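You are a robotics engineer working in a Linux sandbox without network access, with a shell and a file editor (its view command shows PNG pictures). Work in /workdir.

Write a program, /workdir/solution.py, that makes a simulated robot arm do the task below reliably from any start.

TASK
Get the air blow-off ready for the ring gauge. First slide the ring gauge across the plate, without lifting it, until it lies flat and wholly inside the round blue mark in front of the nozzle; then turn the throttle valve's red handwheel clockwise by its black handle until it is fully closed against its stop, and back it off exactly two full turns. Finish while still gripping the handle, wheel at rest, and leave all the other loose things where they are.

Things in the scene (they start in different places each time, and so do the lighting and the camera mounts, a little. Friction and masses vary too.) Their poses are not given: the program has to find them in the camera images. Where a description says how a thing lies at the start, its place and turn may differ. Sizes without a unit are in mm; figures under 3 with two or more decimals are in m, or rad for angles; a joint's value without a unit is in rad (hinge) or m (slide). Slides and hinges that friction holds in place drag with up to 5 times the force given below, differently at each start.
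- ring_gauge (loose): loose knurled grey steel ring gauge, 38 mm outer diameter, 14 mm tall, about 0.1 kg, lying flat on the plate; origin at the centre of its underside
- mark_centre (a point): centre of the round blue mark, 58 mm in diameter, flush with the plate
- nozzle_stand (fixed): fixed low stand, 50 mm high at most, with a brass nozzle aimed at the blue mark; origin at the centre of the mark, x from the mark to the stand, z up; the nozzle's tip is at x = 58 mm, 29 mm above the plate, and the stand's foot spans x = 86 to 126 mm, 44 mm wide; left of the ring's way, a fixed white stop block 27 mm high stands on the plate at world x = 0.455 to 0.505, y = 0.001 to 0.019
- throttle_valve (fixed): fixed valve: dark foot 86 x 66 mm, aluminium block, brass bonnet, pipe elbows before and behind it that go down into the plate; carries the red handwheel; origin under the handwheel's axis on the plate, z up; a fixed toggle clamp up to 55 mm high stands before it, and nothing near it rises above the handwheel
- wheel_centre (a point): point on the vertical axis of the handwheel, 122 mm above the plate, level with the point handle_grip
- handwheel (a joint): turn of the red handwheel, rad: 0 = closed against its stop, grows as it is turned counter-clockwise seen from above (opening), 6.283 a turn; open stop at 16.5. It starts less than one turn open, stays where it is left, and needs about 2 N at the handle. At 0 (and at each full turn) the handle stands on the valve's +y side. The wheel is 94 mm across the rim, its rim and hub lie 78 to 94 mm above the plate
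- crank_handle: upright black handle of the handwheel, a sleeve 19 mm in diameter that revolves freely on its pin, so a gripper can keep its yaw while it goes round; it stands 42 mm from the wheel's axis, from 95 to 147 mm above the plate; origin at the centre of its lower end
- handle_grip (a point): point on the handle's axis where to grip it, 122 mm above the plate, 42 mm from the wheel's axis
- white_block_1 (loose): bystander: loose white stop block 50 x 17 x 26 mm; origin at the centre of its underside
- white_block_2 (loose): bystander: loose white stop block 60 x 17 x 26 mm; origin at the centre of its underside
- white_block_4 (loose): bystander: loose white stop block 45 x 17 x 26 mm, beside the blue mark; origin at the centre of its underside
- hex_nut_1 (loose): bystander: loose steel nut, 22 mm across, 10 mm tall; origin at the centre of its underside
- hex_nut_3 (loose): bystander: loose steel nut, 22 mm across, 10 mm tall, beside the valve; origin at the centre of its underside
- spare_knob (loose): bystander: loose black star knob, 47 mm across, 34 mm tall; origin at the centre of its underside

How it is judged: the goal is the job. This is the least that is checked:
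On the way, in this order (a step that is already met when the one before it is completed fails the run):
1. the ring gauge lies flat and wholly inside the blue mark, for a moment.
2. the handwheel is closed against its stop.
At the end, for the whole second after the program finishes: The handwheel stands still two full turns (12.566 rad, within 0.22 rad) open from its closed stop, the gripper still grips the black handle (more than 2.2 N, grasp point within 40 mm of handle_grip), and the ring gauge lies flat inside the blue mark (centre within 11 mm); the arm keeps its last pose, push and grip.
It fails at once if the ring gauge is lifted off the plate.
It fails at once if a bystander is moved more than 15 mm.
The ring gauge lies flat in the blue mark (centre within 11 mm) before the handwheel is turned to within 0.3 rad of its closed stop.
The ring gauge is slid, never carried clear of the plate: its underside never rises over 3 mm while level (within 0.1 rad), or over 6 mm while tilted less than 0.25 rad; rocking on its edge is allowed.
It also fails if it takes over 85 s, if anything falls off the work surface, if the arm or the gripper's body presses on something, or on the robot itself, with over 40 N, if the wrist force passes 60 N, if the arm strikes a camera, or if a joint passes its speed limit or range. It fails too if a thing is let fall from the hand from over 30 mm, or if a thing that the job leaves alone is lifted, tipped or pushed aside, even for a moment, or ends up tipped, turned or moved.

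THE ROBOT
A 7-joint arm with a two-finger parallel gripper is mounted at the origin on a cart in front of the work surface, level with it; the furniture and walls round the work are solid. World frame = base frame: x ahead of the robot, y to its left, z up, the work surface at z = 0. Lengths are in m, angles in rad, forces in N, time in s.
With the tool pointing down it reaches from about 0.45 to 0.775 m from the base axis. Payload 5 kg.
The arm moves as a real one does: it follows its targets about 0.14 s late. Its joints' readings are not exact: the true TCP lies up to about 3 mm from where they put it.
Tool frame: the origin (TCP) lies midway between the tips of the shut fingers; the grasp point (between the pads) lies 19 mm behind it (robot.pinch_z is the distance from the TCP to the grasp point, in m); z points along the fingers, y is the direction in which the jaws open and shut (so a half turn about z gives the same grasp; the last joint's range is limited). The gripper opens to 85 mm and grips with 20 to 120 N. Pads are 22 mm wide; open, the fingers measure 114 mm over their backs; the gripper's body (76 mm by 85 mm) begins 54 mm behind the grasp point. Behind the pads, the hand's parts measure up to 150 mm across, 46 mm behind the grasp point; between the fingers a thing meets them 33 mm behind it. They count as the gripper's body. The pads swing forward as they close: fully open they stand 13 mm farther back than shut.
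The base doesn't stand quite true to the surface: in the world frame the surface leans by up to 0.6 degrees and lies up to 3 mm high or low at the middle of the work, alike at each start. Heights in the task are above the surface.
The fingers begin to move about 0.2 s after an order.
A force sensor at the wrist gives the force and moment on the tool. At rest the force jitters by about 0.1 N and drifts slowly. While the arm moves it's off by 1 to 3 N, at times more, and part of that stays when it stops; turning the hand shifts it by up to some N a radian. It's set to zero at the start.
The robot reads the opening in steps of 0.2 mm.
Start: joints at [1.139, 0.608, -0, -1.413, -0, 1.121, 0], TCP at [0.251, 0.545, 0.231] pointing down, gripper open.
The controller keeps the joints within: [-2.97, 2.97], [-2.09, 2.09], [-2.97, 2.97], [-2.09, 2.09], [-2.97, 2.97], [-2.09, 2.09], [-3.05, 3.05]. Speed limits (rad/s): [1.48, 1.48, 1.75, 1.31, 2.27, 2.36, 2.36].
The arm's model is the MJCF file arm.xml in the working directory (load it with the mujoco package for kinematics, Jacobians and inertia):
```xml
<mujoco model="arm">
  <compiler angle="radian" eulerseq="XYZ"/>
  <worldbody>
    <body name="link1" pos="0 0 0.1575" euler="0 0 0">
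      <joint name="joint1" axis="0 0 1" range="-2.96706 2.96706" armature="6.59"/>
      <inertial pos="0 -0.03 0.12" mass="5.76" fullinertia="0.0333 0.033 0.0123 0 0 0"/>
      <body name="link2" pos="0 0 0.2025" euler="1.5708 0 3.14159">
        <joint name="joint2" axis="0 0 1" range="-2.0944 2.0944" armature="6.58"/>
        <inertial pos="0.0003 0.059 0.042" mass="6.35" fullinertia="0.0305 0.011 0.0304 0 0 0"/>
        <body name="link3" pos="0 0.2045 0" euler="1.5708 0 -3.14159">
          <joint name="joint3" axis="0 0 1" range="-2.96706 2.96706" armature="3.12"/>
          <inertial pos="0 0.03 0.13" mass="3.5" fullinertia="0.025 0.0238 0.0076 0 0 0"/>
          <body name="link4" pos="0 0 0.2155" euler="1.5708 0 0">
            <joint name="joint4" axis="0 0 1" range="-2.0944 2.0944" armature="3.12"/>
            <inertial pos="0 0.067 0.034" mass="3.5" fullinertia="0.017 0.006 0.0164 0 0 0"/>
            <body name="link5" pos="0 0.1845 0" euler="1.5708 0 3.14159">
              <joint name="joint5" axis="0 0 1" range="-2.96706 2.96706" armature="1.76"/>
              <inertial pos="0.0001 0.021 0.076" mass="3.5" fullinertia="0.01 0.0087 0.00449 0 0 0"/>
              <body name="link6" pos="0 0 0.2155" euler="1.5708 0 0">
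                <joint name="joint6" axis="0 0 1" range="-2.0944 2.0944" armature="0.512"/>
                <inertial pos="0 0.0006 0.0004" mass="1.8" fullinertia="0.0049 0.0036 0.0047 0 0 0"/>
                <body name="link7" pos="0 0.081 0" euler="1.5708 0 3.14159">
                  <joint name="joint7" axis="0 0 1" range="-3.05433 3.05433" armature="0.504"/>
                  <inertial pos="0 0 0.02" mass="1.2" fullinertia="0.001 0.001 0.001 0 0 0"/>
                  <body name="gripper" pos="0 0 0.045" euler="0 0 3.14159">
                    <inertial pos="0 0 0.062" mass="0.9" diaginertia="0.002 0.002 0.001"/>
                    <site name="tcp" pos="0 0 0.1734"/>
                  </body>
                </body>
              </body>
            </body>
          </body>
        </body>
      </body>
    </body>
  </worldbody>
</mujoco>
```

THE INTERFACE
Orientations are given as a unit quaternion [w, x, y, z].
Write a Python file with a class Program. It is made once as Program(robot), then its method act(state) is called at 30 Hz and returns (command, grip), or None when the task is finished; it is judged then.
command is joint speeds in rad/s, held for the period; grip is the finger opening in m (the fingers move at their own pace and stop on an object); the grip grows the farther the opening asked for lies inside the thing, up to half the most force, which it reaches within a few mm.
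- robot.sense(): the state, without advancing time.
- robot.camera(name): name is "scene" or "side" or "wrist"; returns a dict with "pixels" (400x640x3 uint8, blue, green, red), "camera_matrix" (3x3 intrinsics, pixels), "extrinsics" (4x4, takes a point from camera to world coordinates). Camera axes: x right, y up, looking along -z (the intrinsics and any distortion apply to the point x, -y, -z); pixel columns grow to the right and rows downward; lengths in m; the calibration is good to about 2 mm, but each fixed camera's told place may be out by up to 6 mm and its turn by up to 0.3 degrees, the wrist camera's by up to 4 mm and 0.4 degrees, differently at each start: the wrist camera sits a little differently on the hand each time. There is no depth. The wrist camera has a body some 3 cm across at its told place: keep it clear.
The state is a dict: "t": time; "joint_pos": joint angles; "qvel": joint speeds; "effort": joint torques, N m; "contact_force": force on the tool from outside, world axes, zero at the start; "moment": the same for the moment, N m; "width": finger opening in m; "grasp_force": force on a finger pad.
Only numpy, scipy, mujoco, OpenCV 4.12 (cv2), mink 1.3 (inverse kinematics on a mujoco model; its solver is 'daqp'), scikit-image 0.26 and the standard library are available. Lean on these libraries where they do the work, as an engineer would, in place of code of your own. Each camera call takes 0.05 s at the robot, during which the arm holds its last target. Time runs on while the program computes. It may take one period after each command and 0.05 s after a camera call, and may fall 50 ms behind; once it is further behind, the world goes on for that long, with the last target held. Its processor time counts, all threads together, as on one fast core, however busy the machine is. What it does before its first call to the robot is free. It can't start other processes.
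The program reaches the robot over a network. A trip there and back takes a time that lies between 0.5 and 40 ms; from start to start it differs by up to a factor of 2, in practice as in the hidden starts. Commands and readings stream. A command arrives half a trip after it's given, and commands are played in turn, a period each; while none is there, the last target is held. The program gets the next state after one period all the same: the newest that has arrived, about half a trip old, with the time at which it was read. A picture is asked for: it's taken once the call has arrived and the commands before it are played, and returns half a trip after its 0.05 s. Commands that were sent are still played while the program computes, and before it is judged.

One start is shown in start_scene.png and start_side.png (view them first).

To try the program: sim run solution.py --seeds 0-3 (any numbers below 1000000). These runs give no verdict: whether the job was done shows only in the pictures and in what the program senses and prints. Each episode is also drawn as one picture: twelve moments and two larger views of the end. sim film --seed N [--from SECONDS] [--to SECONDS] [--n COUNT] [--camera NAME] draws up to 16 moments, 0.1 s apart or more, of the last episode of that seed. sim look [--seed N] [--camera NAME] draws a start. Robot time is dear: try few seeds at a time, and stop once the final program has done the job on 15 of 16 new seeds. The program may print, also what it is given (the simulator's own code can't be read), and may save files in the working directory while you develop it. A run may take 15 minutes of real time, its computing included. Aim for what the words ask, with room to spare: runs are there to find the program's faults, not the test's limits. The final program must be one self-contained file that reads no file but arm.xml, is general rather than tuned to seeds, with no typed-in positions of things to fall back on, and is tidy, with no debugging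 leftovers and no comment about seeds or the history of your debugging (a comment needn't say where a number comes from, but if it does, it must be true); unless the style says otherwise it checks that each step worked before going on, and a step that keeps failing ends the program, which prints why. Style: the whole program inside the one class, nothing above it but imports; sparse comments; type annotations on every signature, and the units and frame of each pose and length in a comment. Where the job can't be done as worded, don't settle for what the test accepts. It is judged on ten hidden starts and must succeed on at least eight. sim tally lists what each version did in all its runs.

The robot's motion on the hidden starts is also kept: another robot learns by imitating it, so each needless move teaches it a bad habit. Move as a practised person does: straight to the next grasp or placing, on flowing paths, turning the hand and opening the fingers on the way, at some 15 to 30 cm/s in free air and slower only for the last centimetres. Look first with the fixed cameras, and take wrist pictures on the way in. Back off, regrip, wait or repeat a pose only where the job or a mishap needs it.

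View /workdir/start_scene.png

View /workdir/start_side.png

```bash
cd /workdir; ls -la; sim --help; sim run --help; sim look --help; sim film --help; nproc
```

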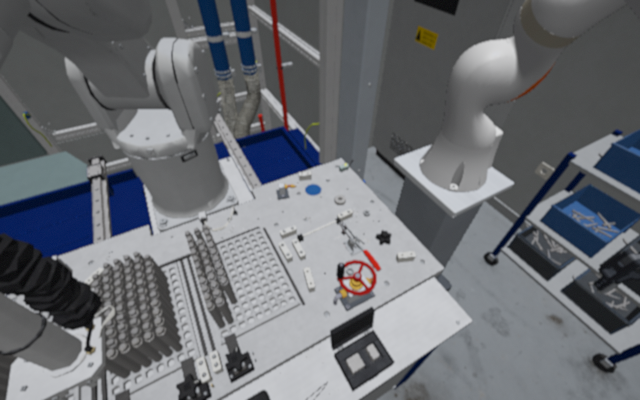

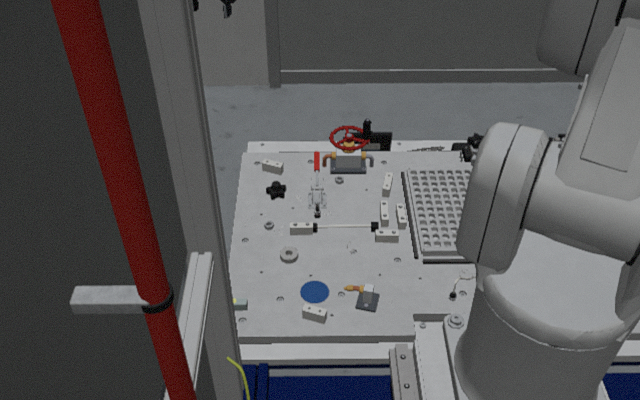

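```text
total 788
drwxr-xr-x  3 agent agent   4096 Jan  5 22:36 .
drwxr-xr-x 23 root  root    4096 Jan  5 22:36 ..
-rw-r--r--  1 agent agent   2247 Jan  1  1970 arm.xml
drwxr-xr-x  2 agent agent   4096 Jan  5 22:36 pics
-rw-r--r--  1 agent agent 344897 Jan  1  1970 start_scene.png
-rw-r--r--  1 agent agent 438502 Jan  1  1970 start_side.png
usage: sim [-h] {run,look,film,tally} ...

positional arguments:
  {run,look,film,tally}

options:
  -h, --help            show this help message and exit
usage: sim run [-h] [--seeds SEEDS] [--film] program

positional arguments:
  program

options:
  -h, --help     show this help message and exit
  --seeds SEEDS
  --film
usage: sim look [-h] [--seed SEED] [--camera CAMERA]

options:
  -h, --help       show this help message and exit
  --seed SEED
  --camera CAMERA
usage: sim film [-h] [--seed SEED] [--from START] [--to STOP] [--n N]
                [--camera CAMERA]

options:
  -h, --help       show this help message and exit
  --seed SEED
  --from START
  --to STOP
  --n N
  --camera CAMERA
4
```

```bash
cd /workdir; mkdir -p d; cat > cap.py <<'E'
import numpy as np, pickle, time
class Program:
    def __init__(s, robot):
        s.r=robot
        d={n:robot.camera(n) for n in ('scene','side','wrist')}
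        d['s']=robot.sense()
        np.set_printoptions(precision=4,suppress=True)
        for n in ('scene','side','wrist'):
            print(n,{k:v for k,v in d[n].items() if k!='pixels'})
        print(d['s'],robot.pinch_z,[a for a in dir(robot) if a[0]!='_'])
        pickle.dump(d,open('d/start_%d.pkl'%(time.time()*1000),'wb'))
    def act(s,st): return None
E
sim run cap.py --seeds 0-1; ls d pics; sim look --seed 0 --camera wrist
```

```text
seed 0: ran (1.45 s)
  peaks (forces smoothed over 0.04 s; joint_speed as a share of its limit): {'wrist_N': 0.03, 'joint_speed': 0.0}
  printed:
    scene {'camera_matrix': array([[295.4351,   0.    , 325.4024],
           [  0.    , 295.4351, 202.004 ],
           [  0.    ,   0.    ,   1.    ]]), 'extrinsics': array([[-0.8162, -0.4215,  0.3953,  0.8388],
           [ 0.5777, -0.5819,  0.5724,  0.4851],
           [-0.0112,  0.6955,  0.7184,  0.7086],
           [ 0.    ,  0.    ,  0.    ,  1.    ]])}
    side {'camera_matrix': array([[643.2362,   0.    , 319.295 ],
           [  0.    , 643.2362, 195.0263],
           [  0.    ,   0.    ,   1.    ]]), 'extrinsics': array([[ 0.9991,  0.0383, -0.0164,  0.4929],
           [-0.0378,  0.6685, -0.7427, -0.9687],
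           [-0.0175,  0.7427,  0.6694,  0.9742],
           [ 0.    ,  0.    ,  0.    ,  1.    ]])}
    wrist {'camera_matrix': array([[412.4433,   0.    , 312.7964],
           [  0.    , 412.4433, 192.744 ],
           [  0.    ,   0.    ,   1.    ]]), 'extrinsics': array([[ 0.9084,  0.3962,  0.1339,  0.2899],
           [-0.4182,  0.8611,  0.2891,  0.6173],
           [-0.0008, -0.3185,  0.9479,  0.3751],
           [ 0.    ,  0.    ,  0.    ,  1.    ]])}
    {'t': 0.15, 'joint_pos': array([ 1.139 ,  0.6078,  0.    , -1.4132, -0.    ,  1.1206,  0.    ]), 'qvel': array([ 0.0005,  0.0002, -0.0006,  0.0011,  0.0001,  0.0009,  0.0001]), 'effort': array([ -0.0658, -58.3752,  -0.5121,  23.8821,  -0.6542,   0.0572,
             0.0318]), 'contact_force': array([-0.0092,  0.0667, -0.0657]), 'moment': array([ 0.0007, -0.0008,  0.0024]), 'grasp_force': 0.0, 'width': 0.085386} 0.0187 ['MotionError', 'camera', 'pinch_z', 'sense']
seed 1: ran (1.45 s)
  peaks (forces smoothed over 0.04 s; joint_speed as a share of its limit): {'wrist_N': 0.03, 'joint_speed': 0.0}
  printed:
    scene {'camera_matrix': array([[295.4351,   0.    , 325.4024],
           [  0.    , 295.4351, 202.004 ],
           [  0.    ,   0.    ,   1.    ]]), 'extrinsics': array([[-0.8426, -0.3975,  0.3634,  0.855 ],
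           [ 0.5386, -0.6231,  0.5671,  0.5035],
           [ 0.001 ,  0.6736,  0.7391,  0.7114],
           [ 0.    ,  0.    ,  0.    ,  1.    ]])}
    side {'camera_matrix': array([[643.2362,   0.    , 319.295 ],
           [  0.    , 643.2362, 195.0263],
           [  0.    ,   0.    ,   1.    ]]), 'extrinsics': array([[ 0.9999,  0.0156, -0.0045,  0.5105],
           [-0.014 ,  0.6913, -0.7224, -0.9638],
           [-0.0082,  0.7224,  0.6914,  0.9974],
           [ 0.    ,  0.    ,  0.    ,  1.    ]])}
    wrist {'camera_matrix': array([[412.4433,   0.    , 312.7964],
           [  0.    , 412.4433, 192.744 ],
           [  0.    ,   0.    ,   1.    ]]), 'extrinsics': array([[ 0.9084,  0.3962,  0.1339,  0.2899],
           [-0.4182,  0.8611,  0.2891,  0.6173],
           [-0.0008, -0.3185,  0.9479,  0.3751],
           [ 0.    ,  0.    ,  0.    ,  1.    ]])}
    {'t': 0.15, 'joint_pos': array([ 1.139 ,  0.6078,  0.    , -1.4132, -0.    ,  1.1206, -0.    ]), 'qvel': array([ 0.0002,  0.0005, -0.0001,  0.0001, -0.0004,  0.0002, -0.0007]), 'effort': array([ -0.0841, -58.3806,  -0.5432,  23.8335,  -0.6921,  -0.0059,
            -0.0155]), 'contact_force': array([ 0.0492,  0.0067, -0.0166]), 'moment': array([-0.0018, -0.0009, -0.0073]), 'grasp_force': 0.0, 'width': 0.085386} 0.0187 ['MotionError', 'camera', 'pinch_z', 'sense']
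2 run
d:
start_1799188593181.pkl
start_1799188593190.pkl

pics:
picture: /workdir/pics/look_1.png
```

```bash
cd /workdir; cat > u.py <<'E'
import numpy as np, cv2, pickle, glob
np.set_printoptions(precision=4,suppress=True,linewidth=150)
def proj(c,P):
    T=c['extrinsics'];K=c['camera_matrix'];p=(np.asarray(P)-T[:3,3])@T[:3,:3]*[1,-1,-1]
    return p[...,:2]/p[...,2:]*K[0,0]+K[:2,2]
def ortho(c,z=0,x=(.35,.8),y=(-.3,.35),res=.0007):
    X,Y=np.meshgrid(np.arange(*x,res),np.arange(y[1],y[0],-res))
    uv=proj(c,np.dstack([X,Y,X*0+z])).astype(np.float32)
    im=cv2.remap(c['pixels'],uv[...,0],uv[...,1],cv2.INTER_CUBIC)
    for a in np.arange(.4,x[1],.05): cv2.putText(im,'|%.2f'%a,(int((a-x[0])/res),12),0,.4,(0,255,255))
    for a in np.arange(-.25,y[1],.05): cv2.putText(im,'_%.2f'%a,(0,int((y[1]-a)/res)),0,.4,(0,255,255))
    return im
E
python -c "
from u import *
for i,f in enumerate(sorted(glob.glob('d/start*'))):
    d=pickle.load(open(f,'rb'))
    cv2.imwrite('d/o%d.png'%i,np.hstack([ortho(d['side']),ortho(d['scene'])]))
"; ls pics
```

View /workdir/d/o0.png

View /workdir/d/o1.png

View /workdir/pics/look_1.png

```text
look_1.png
```

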